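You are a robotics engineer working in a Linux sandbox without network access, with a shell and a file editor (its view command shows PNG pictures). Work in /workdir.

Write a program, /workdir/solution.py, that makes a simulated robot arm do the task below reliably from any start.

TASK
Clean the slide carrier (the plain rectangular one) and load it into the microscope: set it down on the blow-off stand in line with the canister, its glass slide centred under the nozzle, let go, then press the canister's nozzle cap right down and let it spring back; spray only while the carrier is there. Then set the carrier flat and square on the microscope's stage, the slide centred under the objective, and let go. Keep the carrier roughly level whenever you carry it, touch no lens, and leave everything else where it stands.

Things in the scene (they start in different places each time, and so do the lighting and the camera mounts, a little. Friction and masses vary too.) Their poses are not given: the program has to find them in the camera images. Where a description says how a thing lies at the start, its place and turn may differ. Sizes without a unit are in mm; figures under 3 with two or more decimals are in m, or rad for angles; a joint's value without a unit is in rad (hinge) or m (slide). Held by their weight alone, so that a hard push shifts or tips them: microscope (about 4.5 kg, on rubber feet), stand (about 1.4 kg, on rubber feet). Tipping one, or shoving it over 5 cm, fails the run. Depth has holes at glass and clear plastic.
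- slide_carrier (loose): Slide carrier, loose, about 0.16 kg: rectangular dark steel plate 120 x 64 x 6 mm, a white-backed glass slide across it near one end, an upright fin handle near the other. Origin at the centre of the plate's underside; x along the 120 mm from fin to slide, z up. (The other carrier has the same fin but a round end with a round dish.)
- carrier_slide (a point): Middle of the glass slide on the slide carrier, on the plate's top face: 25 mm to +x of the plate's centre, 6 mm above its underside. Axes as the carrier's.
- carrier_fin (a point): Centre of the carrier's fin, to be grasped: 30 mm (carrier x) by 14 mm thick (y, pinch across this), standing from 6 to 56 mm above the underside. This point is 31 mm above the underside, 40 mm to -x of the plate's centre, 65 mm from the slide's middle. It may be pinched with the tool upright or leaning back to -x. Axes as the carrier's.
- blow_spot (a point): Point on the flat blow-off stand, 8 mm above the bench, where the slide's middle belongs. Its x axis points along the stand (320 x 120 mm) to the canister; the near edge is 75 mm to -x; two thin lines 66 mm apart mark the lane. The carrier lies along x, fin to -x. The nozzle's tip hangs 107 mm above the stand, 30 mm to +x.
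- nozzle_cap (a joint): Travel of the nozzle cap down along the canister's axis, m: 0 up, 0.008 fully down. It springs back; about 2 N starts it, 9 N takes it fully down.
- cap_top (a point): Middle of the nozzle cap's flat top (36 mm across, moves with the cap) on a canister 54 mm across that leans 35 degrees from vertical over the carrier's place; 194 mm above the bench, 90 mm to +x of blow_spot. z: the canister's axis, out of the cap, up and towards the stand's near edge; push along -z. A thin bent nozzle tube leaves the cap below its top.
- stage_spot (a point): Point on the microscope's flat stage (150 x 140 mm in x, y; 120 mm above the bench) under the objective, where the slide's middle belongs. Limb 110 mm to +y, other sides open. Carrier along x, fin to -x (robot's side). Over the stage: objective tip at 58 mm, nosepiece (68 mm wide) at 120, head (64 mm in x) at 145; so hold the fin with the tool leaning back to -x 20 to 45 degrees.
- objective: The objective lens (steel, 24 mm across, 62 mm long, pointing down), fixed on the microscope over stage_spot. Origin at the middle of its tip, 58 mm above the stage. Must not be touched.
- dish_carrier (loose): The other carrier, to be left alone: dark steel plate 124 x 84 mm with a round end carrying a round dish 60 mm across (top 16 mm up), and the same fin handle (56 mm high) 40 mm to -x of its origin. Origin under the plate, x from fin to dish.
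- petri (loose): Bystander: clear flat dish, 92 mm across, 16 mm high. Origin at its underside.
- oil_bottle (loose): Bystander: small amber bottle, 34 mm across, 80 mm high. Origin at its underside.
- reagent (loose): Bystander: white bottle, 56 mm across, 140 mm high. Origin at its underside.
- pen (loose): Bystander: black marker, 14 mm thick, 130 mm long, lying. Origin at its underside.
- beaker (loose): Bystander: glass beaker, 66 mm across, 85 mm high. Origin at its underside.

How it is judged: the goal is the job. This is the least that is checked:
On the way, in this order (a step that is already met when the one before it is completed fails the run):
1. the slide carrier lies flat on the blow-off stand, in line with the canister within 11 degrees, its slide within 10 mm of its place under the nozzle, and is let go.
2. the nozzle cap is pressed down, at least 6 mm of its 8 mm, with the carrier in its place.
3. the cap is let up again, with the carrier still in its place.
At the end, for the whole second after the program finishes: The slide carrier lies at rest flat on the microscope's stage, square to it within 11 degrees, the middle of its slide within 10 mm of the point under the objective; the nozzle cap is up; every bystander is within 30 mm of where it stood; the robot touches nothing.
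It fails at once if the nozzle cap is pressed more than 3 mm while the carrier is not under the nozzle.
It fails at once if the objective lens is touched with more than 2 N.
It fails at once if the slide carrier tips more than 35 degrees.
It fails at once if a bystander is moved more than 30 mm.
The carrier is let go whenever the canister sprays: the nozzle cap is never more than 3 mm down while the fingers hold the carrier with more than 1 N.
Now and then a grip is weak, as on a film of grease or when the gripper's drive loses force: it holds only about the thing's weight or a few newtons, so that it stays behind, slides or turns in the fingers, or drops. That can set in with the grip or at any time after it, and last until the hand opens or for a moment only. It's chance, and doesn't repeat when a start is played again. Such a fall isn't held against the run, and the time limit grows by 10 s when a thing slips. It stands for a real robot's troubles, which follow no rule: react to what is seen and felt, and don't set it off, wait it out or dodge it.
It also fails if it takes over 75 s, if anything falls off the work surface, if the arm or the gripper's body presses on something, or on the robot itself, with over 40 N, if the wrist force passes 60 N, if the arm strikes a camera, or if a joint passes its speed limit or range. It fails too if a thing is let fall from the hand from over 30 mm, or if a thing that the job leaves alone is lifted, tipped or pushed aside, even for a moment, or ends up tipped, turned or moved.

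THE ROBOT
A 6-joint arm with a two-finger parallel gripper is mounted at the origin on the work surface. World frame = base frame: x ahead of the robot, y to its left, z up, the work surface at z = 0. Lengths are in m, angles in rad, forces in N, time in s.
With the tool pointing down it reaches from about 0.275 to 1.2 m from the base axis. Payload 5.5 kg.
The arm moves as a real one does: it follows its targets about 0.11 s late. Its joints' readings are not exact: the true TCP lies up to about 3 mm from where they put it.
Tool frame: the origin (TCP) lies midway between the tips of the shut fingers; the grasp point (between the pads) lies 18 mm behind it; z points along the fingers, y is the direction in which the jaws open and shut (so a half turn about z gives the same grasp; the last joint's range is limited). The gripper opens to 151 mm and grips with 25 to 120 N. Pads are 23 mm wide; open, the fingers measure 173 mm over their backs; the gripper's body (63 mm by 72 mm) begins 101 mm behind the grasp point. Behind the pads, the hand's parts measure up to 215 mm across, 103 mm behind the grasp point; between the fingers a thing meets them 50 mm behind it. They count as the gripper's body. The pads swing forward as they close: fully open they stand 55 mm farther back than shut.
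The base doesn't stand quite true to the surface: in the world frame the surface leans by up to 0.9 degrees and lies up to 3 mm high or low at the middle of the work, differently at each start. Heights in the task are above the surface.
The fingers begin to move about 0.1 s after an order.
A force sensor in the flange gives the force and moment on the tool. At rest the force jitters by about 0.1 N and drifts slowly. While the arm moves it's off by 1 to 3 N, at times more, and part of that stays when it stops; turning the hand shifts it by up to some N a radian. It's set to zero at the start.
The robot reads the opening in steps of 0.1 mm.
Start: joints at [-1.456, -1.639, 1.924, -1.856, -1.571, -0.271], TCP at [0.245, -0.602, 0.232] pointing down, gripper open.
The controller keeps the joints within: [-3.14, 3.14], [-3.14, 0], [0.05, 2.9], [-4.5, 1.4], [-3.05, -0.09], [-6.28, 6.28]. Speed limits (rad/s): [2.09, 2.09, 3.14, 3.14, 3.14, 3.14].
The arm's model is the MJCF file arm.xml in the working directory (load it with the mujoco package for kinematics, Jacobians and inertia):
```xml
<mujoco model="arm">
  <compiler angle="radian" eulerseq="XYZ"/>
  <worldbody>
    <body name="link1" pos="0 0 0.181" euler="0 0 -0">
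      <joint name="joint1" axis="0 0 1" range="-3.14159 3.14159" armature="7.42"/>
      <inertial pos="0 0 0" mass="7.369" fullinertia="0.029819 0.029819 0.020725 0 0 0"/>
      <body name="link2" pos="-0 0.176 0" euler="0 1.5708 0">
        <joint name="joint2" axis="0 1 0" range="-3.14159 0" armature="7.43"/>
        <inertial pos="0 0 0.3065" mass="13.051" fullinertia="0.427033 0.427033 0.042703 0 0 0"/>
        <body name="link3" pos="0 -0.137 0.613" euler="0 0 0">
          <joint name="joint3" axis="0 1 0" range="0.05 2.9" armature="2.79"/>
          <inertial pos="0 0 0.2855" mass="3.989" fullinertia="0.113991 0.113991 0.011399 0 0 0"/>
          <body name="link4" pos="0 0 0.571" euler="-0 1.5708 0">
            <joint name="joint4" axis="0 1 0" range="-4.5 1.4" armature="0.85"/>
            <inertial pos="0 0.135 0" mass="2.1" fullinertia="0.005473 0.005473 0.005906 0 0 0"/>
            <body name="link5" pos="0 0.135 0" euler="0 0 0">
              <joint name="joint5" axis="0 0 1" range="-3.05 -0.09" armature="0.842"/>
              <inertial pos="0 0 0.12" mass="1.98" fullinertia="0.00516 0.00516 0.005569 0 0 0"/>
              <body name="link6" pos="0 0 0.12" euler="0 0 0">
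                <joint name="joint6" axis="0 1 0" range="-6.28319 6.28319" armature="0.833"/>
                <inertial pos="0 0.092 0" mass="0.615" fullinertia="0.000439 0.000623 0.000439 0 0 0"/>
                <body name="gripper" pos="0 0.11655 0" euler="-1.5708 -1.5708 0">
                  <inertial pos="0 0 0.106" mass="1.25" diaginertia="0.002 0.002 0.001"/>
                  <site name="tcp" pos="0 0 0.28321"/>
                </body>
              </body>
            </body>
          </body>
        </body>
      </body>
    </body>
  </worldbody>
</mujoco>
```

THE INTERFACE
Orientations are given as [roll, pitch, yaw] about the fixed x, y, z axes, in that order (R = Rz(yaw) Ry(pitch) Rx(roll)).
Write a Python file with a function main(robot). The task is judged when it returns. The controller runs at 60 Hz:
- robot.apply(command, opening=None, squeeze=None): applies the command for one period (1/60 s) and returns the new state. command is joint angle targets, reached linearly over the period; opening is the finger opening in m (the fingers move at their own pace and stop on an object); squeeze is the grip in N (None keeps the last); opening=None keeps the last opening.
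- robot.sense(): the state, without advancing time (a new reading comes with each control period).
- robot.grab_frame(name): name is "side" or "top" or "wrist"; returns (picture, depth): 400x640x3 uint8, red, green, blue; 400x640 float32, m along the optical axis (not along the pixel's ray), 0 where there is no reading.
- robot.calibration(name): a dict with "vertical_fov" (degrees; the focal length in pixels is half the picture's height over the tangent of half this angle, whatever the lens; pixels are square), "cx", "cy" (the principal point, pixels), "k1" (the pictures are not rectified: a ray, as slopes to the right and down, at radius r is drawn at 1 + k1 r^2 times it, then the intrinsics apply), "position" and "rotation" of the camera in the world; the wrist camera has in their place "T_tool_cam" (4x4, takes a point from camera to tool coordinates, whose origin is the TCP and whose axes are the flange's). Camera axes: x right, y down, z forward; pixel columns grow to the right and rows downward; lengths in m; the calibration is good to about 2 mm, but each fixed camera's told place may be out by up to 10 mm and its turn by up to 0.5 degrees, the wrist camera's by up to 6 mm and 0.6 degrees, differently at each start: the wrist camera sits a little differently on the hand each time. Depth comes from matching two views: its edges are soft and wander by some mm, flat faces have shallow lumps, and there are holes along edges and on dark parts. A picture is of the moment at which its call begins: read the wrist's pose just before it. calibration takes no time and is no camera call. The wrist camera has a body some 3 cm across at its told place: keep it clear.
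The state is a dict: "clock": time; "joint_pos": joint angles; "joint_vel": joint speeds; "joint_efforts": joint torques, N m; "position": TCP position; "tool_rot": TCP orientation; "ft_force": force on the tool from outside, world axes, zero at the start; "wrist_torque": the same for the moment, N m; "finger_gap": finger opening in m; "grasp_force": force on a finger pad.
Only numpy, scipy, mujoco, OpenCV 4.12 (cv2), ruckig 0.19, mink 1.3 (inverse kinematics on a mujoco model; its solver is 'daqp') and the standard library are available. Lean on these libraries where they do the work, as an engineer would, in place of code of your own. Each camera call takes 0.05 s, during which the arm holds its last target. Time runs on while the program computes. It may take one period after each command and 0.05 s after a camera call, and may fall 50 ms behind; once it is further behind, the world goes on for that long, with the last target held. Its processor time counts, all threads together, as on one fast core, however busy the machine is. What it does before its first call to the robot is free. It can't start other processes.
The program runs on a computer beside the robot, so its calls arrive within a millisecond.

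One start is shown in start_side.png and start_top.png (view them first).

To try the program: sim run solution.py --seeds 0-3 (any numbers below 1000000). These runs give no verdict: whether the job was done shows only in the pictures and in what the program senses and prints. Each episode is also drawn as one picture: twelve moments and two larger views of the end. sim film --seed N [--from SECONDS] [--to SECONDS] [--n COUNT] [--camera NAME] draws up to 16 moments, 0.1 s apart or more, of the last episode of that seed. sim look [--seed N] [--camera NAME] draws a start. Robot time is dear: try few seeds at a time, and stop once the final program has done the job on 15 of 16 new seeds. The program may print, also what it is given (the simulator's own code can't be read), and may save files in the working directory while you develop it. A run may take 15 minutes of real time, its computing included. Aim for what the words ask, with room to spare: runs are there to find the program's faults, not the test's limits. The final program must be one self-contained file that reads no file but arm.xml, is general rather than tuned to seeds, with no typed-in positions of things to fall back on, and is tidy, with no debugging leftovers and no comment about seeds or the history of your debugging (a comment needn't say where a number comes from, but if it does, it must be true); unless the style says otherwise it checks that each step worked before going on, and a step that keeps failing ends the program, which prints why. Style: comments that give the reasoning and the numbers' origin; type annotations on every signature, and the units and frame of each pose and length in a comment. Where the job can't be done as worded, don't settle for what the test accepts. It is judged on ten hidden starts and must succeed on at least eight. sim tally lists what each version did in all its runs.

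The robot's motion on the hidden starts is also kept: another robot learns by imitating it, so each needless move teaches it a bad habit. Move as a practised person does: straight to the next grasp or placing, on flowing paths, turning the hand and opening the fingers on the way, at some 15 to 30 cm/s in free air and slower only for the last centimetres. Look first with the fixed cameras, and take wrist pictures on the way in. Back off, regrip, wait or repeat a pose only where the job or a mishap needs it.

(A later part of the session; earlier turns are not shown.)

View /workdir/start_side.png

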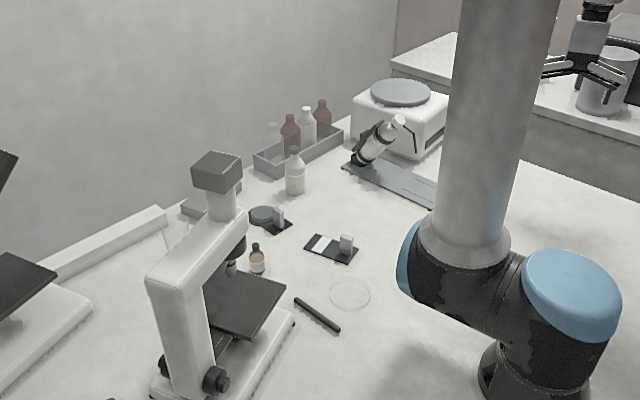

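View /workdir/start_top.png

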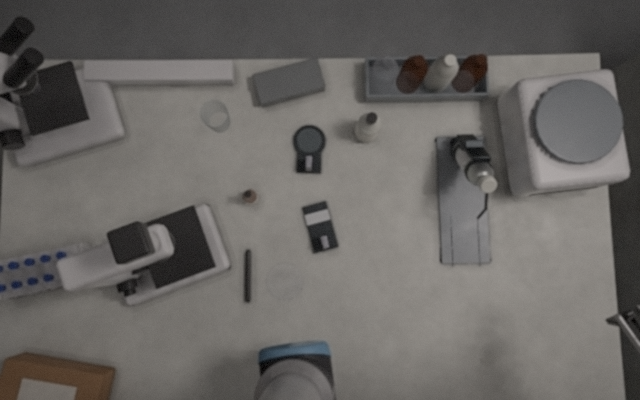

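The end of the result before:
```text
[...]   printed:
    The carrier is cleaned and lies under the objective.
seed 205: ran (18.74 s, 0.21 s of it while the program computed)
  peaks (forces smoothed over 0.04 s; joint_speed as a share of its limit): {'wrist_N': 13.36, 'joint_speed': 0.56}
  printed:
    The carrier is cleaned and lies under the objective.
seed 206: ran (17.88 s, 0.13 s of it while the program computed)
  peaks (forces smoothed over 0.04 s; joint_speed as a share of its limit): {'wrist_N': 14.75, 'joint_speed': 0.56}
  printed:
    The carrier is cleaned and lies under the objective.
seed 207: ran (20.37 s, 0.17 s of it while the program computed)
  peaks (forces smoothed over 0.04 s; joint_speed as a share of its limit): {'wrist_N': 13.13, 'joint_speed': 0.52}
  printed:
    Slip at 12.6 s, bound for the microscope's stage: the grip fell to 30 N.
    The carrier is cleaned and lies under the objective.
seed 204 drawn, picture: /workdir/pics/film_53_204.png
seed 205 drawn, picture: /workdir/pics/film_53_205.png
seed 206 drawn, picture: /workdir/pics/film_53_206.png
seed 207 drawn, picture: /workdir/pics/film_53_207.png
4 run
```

```bash
cd /workdir && cat > dev/ends.py <<'EOF'
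import sys,glob,cv2,numpy as np,re
rows=[]
for s in sys.argv[1:]:
    f=max(glob.glob(f'/workdir/pics/film_*_{s}.png'),key=lambda p:int(re.findall(r'film_(\d+)_',p)[0]))
    im=cv2.imread(f); e=im[675:]; e=np.hstack([e[:,100:500],e[:,600:1100]]); cv2.putText(e,s,(10,60),0,1,(0,0,255),2); rows.append(e)
while len(rows)%2: rows.append(rows[0]*0)
cv2.imwrite('/workdir/pics/ends.png',np.vstack([np.hstack(rows[i:i+2]) for i in range(0,len(rows),2)]))
EOF
python dev/ends.py 204 205 206 207; sim film --seed 207 --from 12 --to 16.5 --n 16 --camera wrist
```

View /workdir/pics/ends.png

```text
picture: /workdir/pics/part_4_207.png
```

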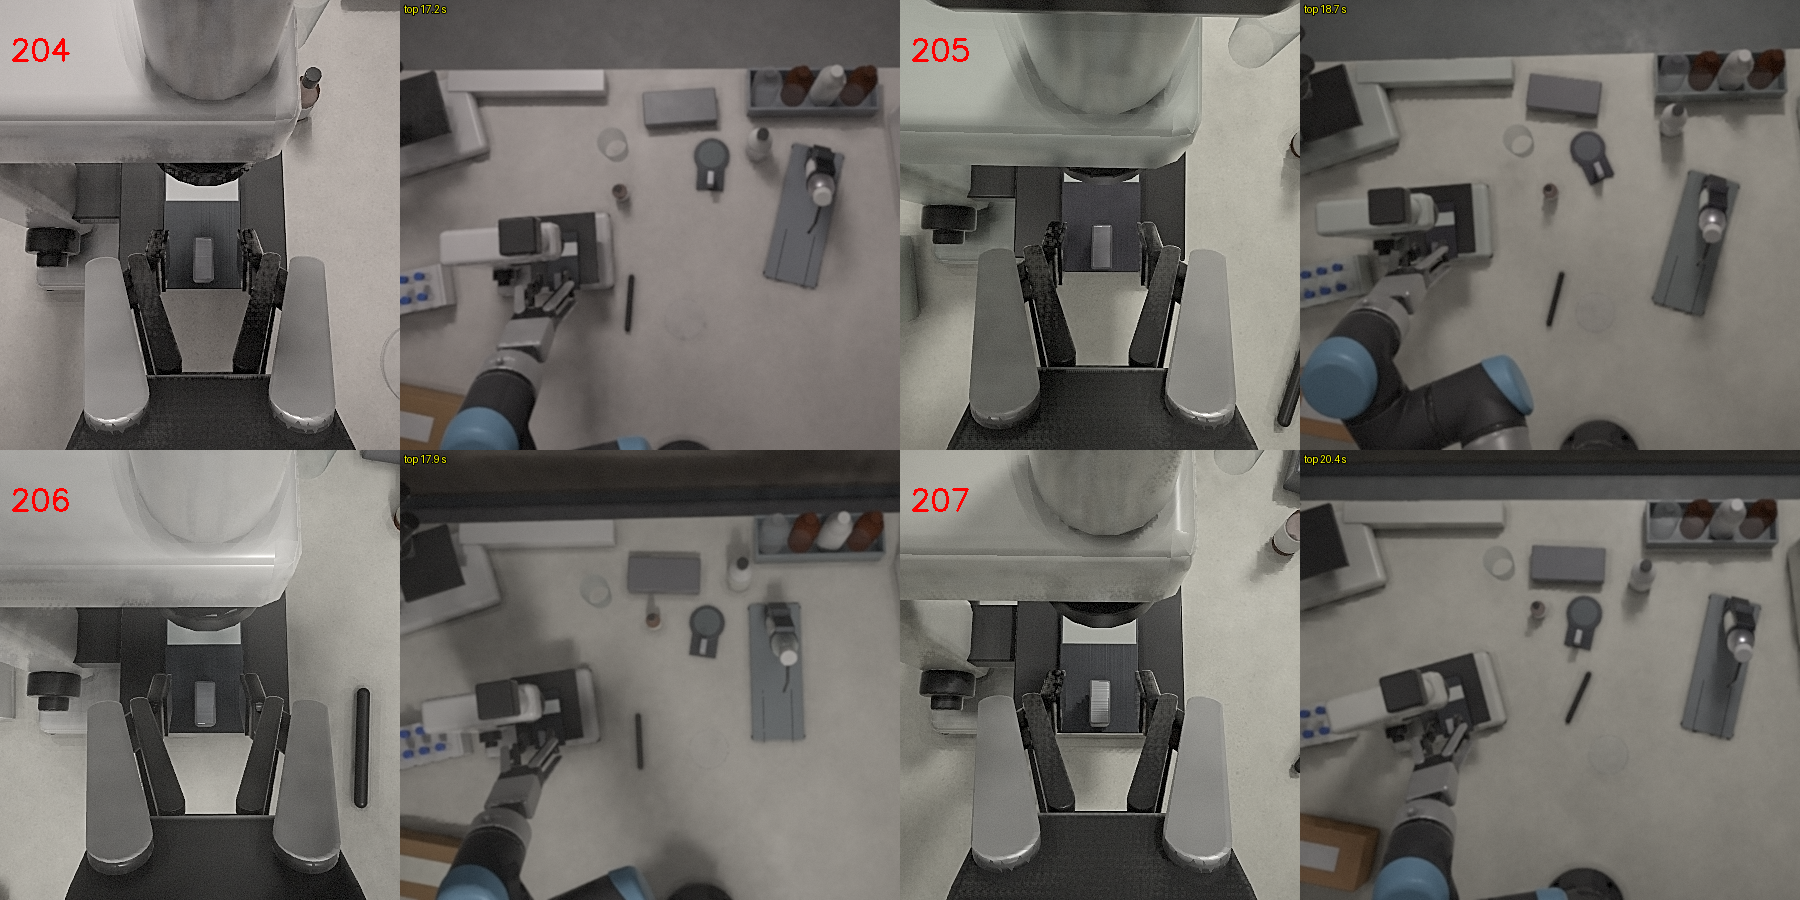

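View /workdir/pics/part_4_207.png

```bash
cd /workdir && sim run solution.py --seeds 208-211 | grep -v drawn; python dev/ends.py 208 209 210 211
```

View /workdir/pics/ends.png

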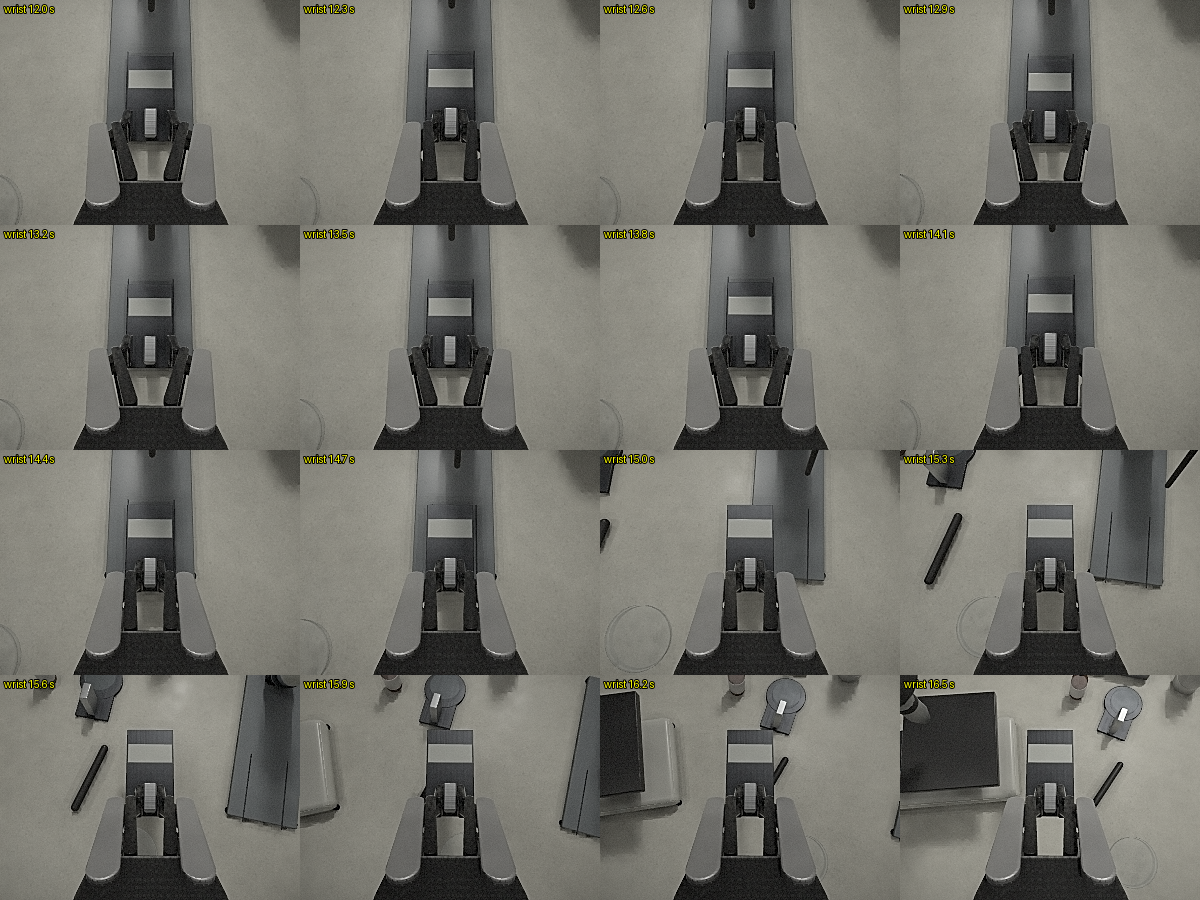

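```text
seed 208: ran (18.35 s, 0.25 s of it while the program computed)
  peaks (forces smoothed over 0.04 s; joint_speed as a share of its limit): {'wrist_N': 16.08, 'joint_speed': 0.42}
  printed:
    The carrier is cleaned and lies under the objective.
seed 209: ran (19.72 s, 0.15 s of it while the program computed)
  peaks (forces smoothed over 0.04 s; joint_speed as a share of its limit): {'wrist_N': 17.18, 'joint_speed': 0.56}
  printed:
    Slip at 12.3 s, bound for the microscope's stage: the grip fell to 28 N.
    The carrier is cleaned and lies under the objective.
seed 210: ran (18.25 s, 0.08 s of it while the program computed)
  peaks (forces smoothed over 0.04 s; joint_speed as a share of its limit): {'wrist_N': 15.07, 'joint_speed': 0.37}
  printed:
    The carrier is cleaned and lies under the objective.
seed 211: ran (20.33 s, 0.17 s of it while the program computed)
  peaks (forces smoothed over 0.04 s; joint_speed as a share of its limit): {'wrist_N': 15.45, 'joint_speed': 0.46}
  printed:
    Slip at 4.4 s, bound for the blow-off stand: the grip fell to 22 N.
    The carrier is cleaned and lies under the objective.
4 run
```

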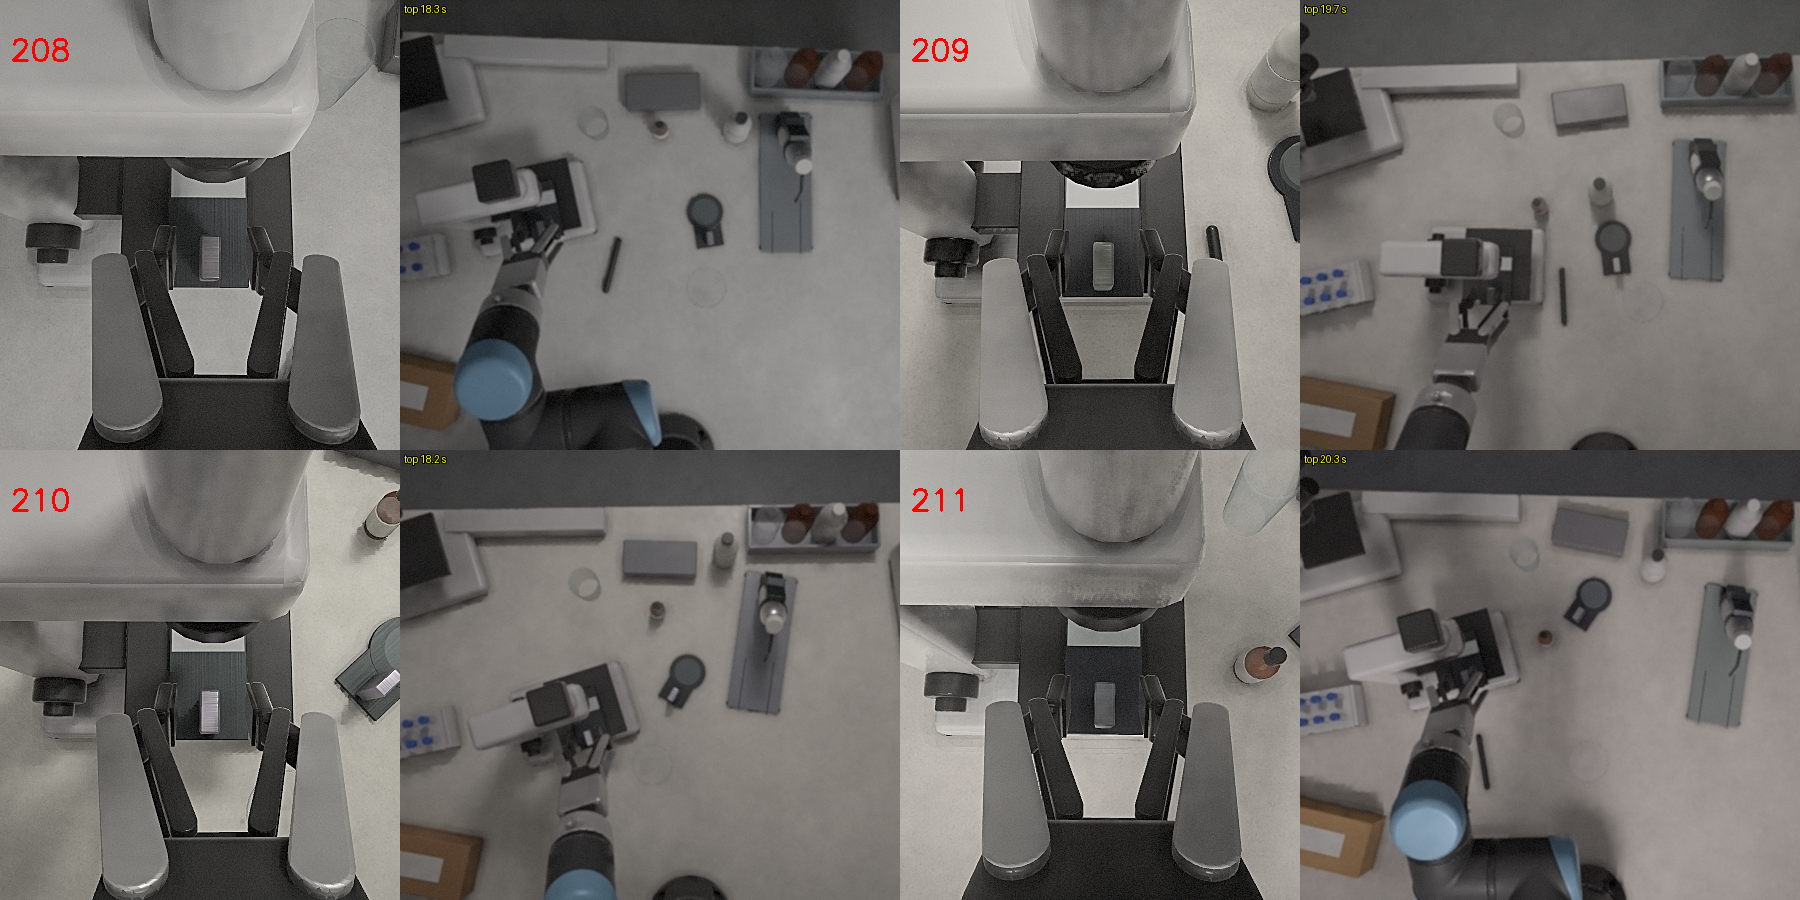

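```bash
cd /workdir && python - <<'EOF'
import glob,pickle,numpy as np
for f in sorted(glob.glob('data/old/r_*.pkl')+glob.glob('data/r_*.pkl')):
    try: d=pickle.load(open(f,'rb'))
    except Exception as e: continue
    L=d['log']; t=np.array([s['clock'] for _,_,s in L]); g=np.array([s['grasp_force'] for _,_,s in L]); o=np.array([np.nan if x is None else x for _,x,_ in L])
    ev=[e for e in d['ev'] if 'Slip' in e and ('carry' in e or 'set_down' in e)]
    for e in ev:
        ts=float(e.split()[0]); i=np.searchsorted(t,ts-0.01)
        print(f[-18:-4],ts,g[i-3:i+8].round(0))
    # least force while carrying in runs without any slip
    if not ev:
        m=(g>0)&(o==0); idx=np.flatnonzero((g>45)&(o==0))
        if len(idx):
            segs=np.split(idx,np.flatnonzero(np.diff(idx)>60)+1)
            print(f[-18:-4],'no slip, least grip',[round(float(g[s[0]:s[-1]].min()),1) for s in segs if len(s)>20])
EOF
```

```bash
cd /workdir && sim run solution.py --seeds 212-215 | grep -v drawn; python dev/ends.py 212 213 214 215
```

View /workdir/pics/ends.png

```text
_0.4047_0.0445 no slip, least grip [60.2, 59.5]
_0.4143_0.0539 4.97 [50. 50. 50. 20.  7.  3.  2.  2.  2.  2.  2.]
_0.4143_0.0539 18.34 [50. 50. 50. 20.  7.  3.  1.  1.  1.  1.  1.]
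_0.4143_0.0539 23.44 [50. 50. 39. 23. 55. 55. 55. 55. 55. 55. 55.]
_0.4146_0.0183 5.67 [50. 50. 50. 10.  0.  3.  1.  0.  1.  0.  0.]
_0.4146_0.0183 15.26 [50. 50. 50. 24. 16.  7.  7.  6.  6.  6.  6.]
_0.4203_0.0133 12.21 [50. 49. 49. 24. 16.  6.  5.  5.  5.  5.  4.]
_0.4203_0.0133 15.32 [50. 50. 50. 20.  6.  2.  1.  1.  1.  1.  1.]
_0.4260_0.0245 15.07 [50. 50. 50. 10.  0.  0.  0.  0.  0.  0.  0.]
_0.4265_0.0155 13.78 [50. 50. 50. 18.  4.  1.  0.  0.  0.  0.  0.]
_0.4293_0.0159 no slip, least grip [59.9, 10.4]
_0.4302_0.0233 no slip, least grip [60.3, 59.8]
_0.4311_0.0277 no slip, least grip [60.1, 59.5]
_0.4333_0.0294 6.11 [50. 50. 50. 17.  1.  0.  0.  0.  0.  0.  0.]
_0.4333_0.0294 16.86 [49. 49. 49. 25. 56. 56. 56. 56. 56. 56. 56.]
_0.4338_0.0163 no slip, least grip [45.4, 45.2]
_0.4406_0.0401 no slip, least grip [45.3, 45.4]
_0.4690_0.0352 no slip, least grip [60.1, 59.6]
_0.4524_0.0133 no slip, least grip [50.8, 49.4]
```

```text
seed 212: ran (18.32 s, 0.12 s of it while the program computed)
  peaks (forces smoothed over 0.04 s; joint_speed as a share of its limit): {'wrist_N': 17.59, 'joint_speed': 0.44}
  printed:
    The carrier is cleaned and lies under the objective.
seed 213: ran (17.59 s, 0.17 s of it while the program computed)
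  peaks (forces smoothed over 0.04 s; joint_speed as a share of its limit): {'wrist_N': 15.61, 'joint_speed': 0.38}
  printed:
    The carrier is cleaned and lies under the objective.
seed 214: ran (18.6 s, 0.17 s of it while the program computed)
  peaks (forces smoothed over 0.04 s; joint_speed as a share of its limit): {'wrist_N': 14.41, 'joint_speed': 0.4}
  printed:
    The carrier is cleaned and lies under the objective.
seed 215: ran (18.32 s, 0.08 s of it while the program computed)
  peaks (forces smoothed over 0.04 s; joint_speed as a share of its limit): {'wrist_N': 16.47, 'joint_speed': 0.4}
  printed:
    The carrier is cleaned and lies under the objective.
4 run
```

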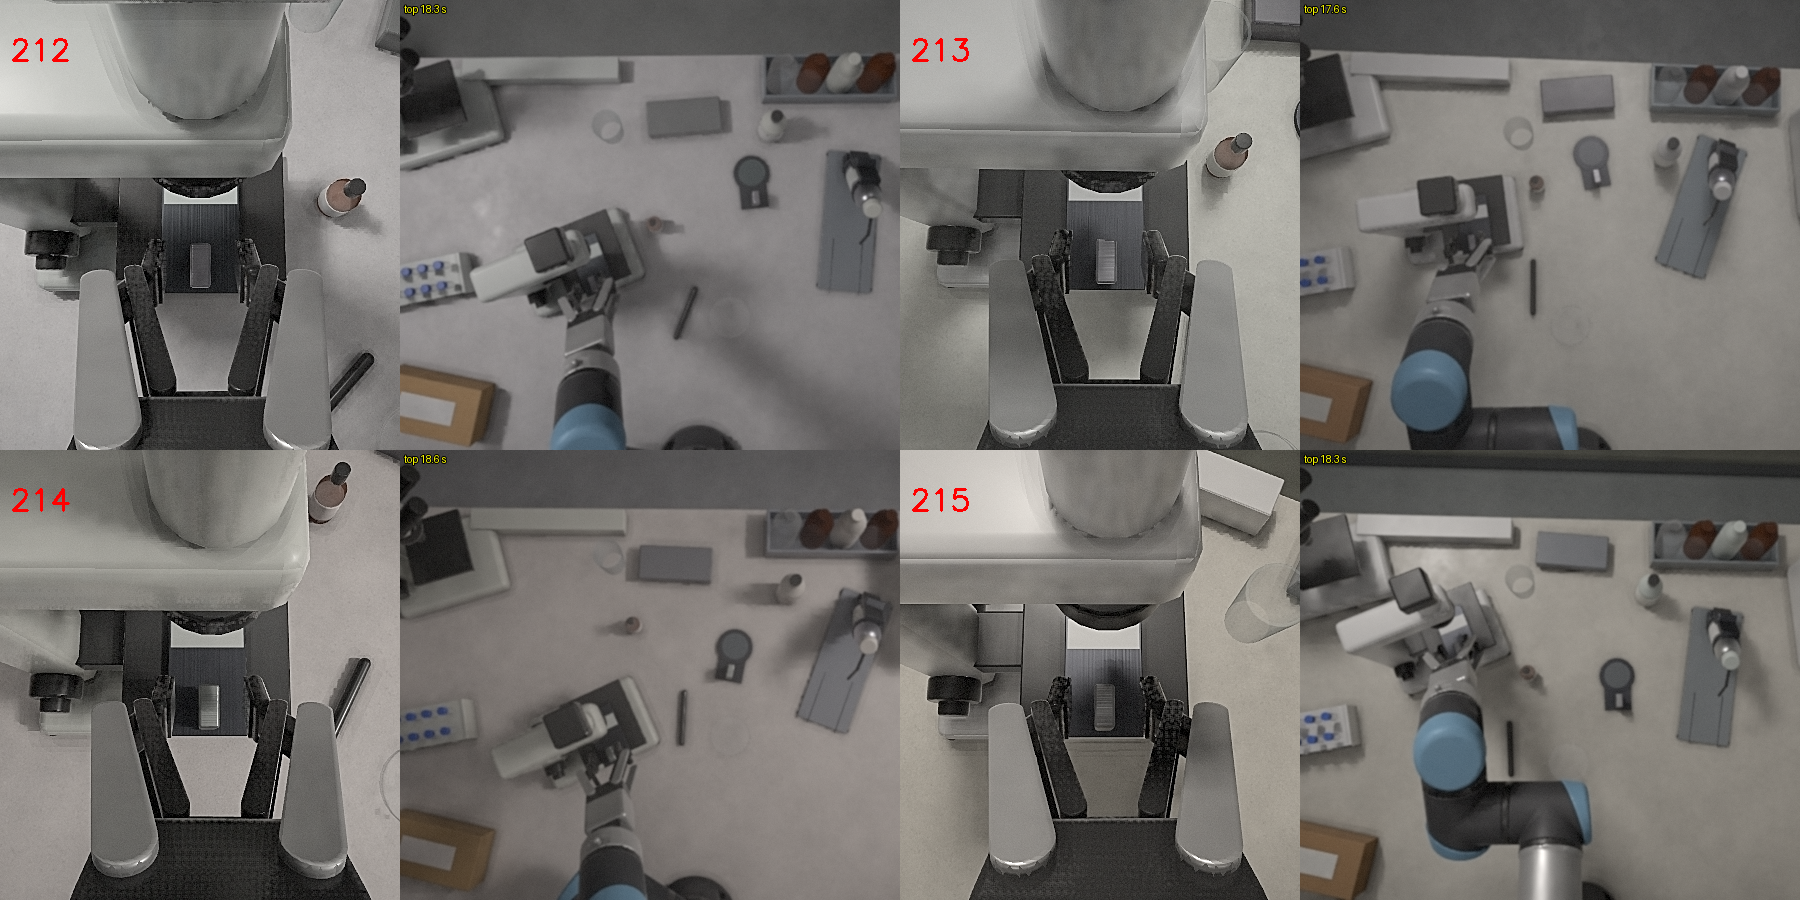

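```bash
cd /workdir && sim run solution.py --seeds 216-219 | grep -v drawn; python dev/ends.py 216 217 218 219; sim tally | tail -3; md5sum solution.py
```

View /workdir/pics/ends.png

```text
seed 216: ran (17.12 s, 0.08 s of it while the program computed)
  peaks (forces smoothed over 0.04 s; joint_speed as a share of its limit): {'wrist_N': 15.4, 'joint_speed': 0.45}
  printed:
    The carrier is cleaned and lies under the objective.
seed 217: ran (18.54 s, 0.21 s of it while the program computed)
  peaks (forces smoothed over 0.04 s; joint_speed as a share of its limit): {'wrist_N': 15.15, 'joint_speed': 0.48}
  printed:
    The carrier is cleaned and lies under the objective.
seed 218: ran (17.47 s, 0.1 s of it while the program computed)
  peaks (forces smoothed over 0.04 s; joint_speed as a share of its limit): {'wrist_N': 15.44, 'joint_speed': 0.45}
  printed:
    The carrier is cleaned and lies under the objective.
seed 219: ran (17.47 s, 0.18 s of it while the program computed)
  peaks (forces smoothed over 0.04 s; joint_speed as a share of its limit): {'wrist_N': 14.73, 'joint_speed': 0.37}
  printed:
    The carrier is cleaned and lies under the objective.
4 run
version 8, solution.py: 4 runs, on seeds 200-203; peak wrist force 16 N, highest fall 4 mm, largest shift of a thing to be left alone 0 mm
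version 9, dev/wrap.py: 1 runs, on seeds 203; peak wrist force 16 N, highest fall 0 mm, largest shift of a thing to be left alone 0 mm
version 10, solution.py as it stands: 16 runs, on seeds 204-219; peak wrist force 18 N, highest fall 0 mm, largest shift of a thing to be left alone 0 mm
20396cb9f2c1985e35079bf40c00b492  solution.py
```

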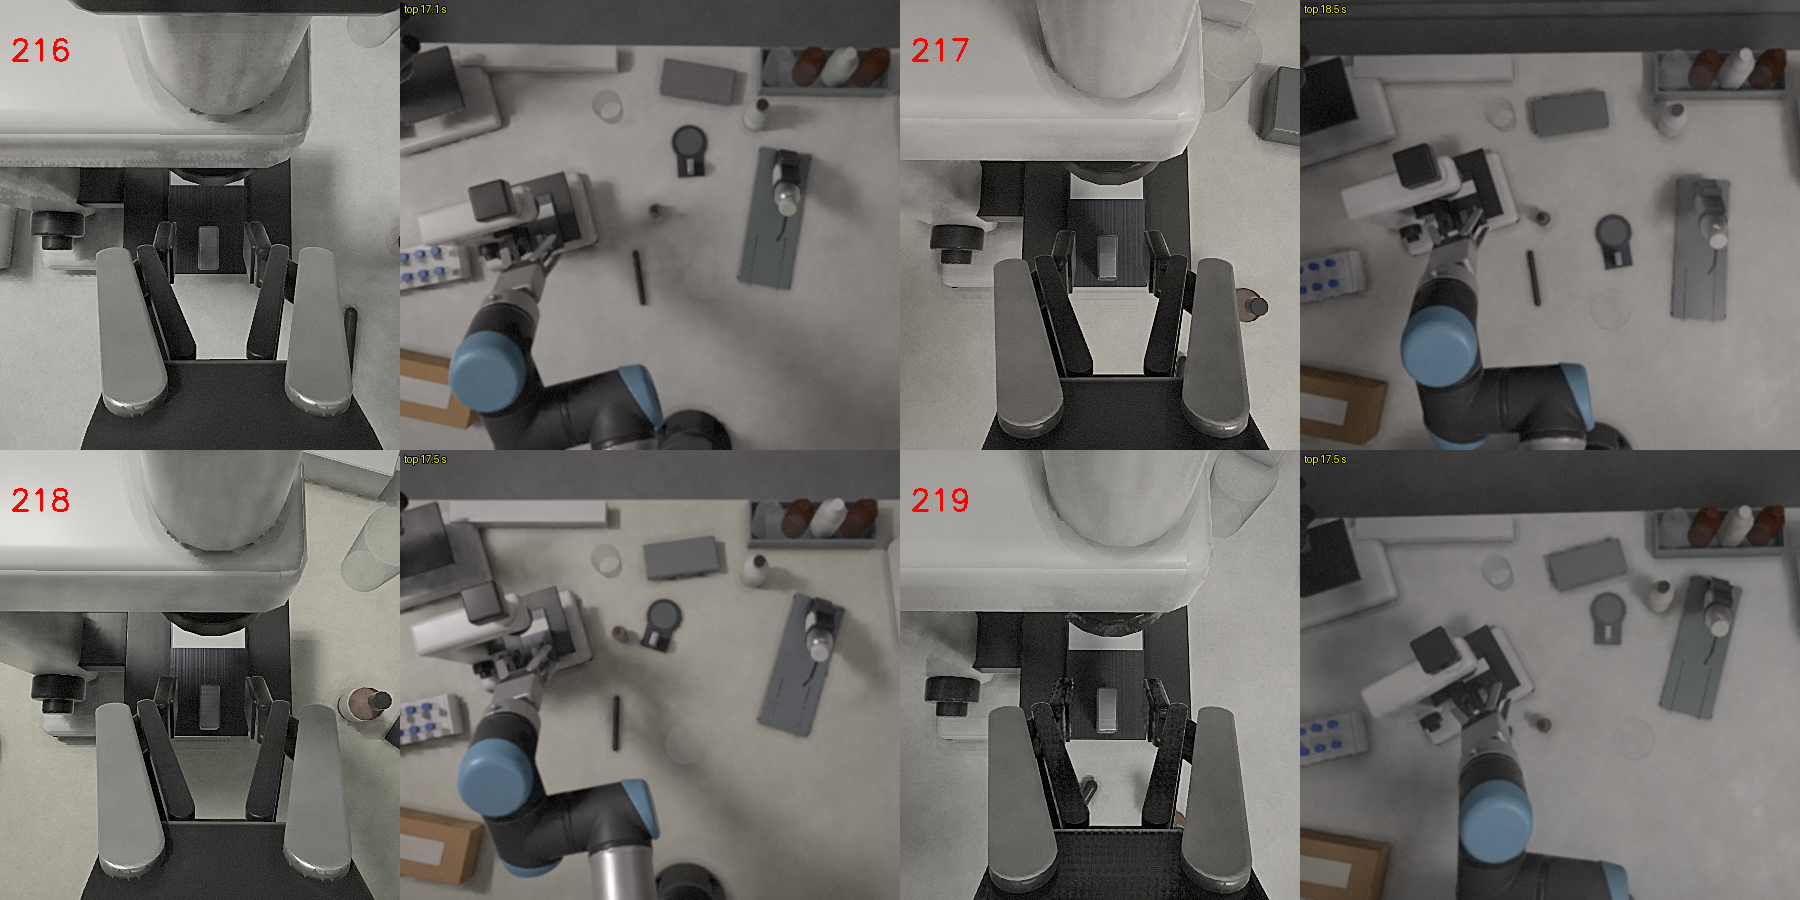

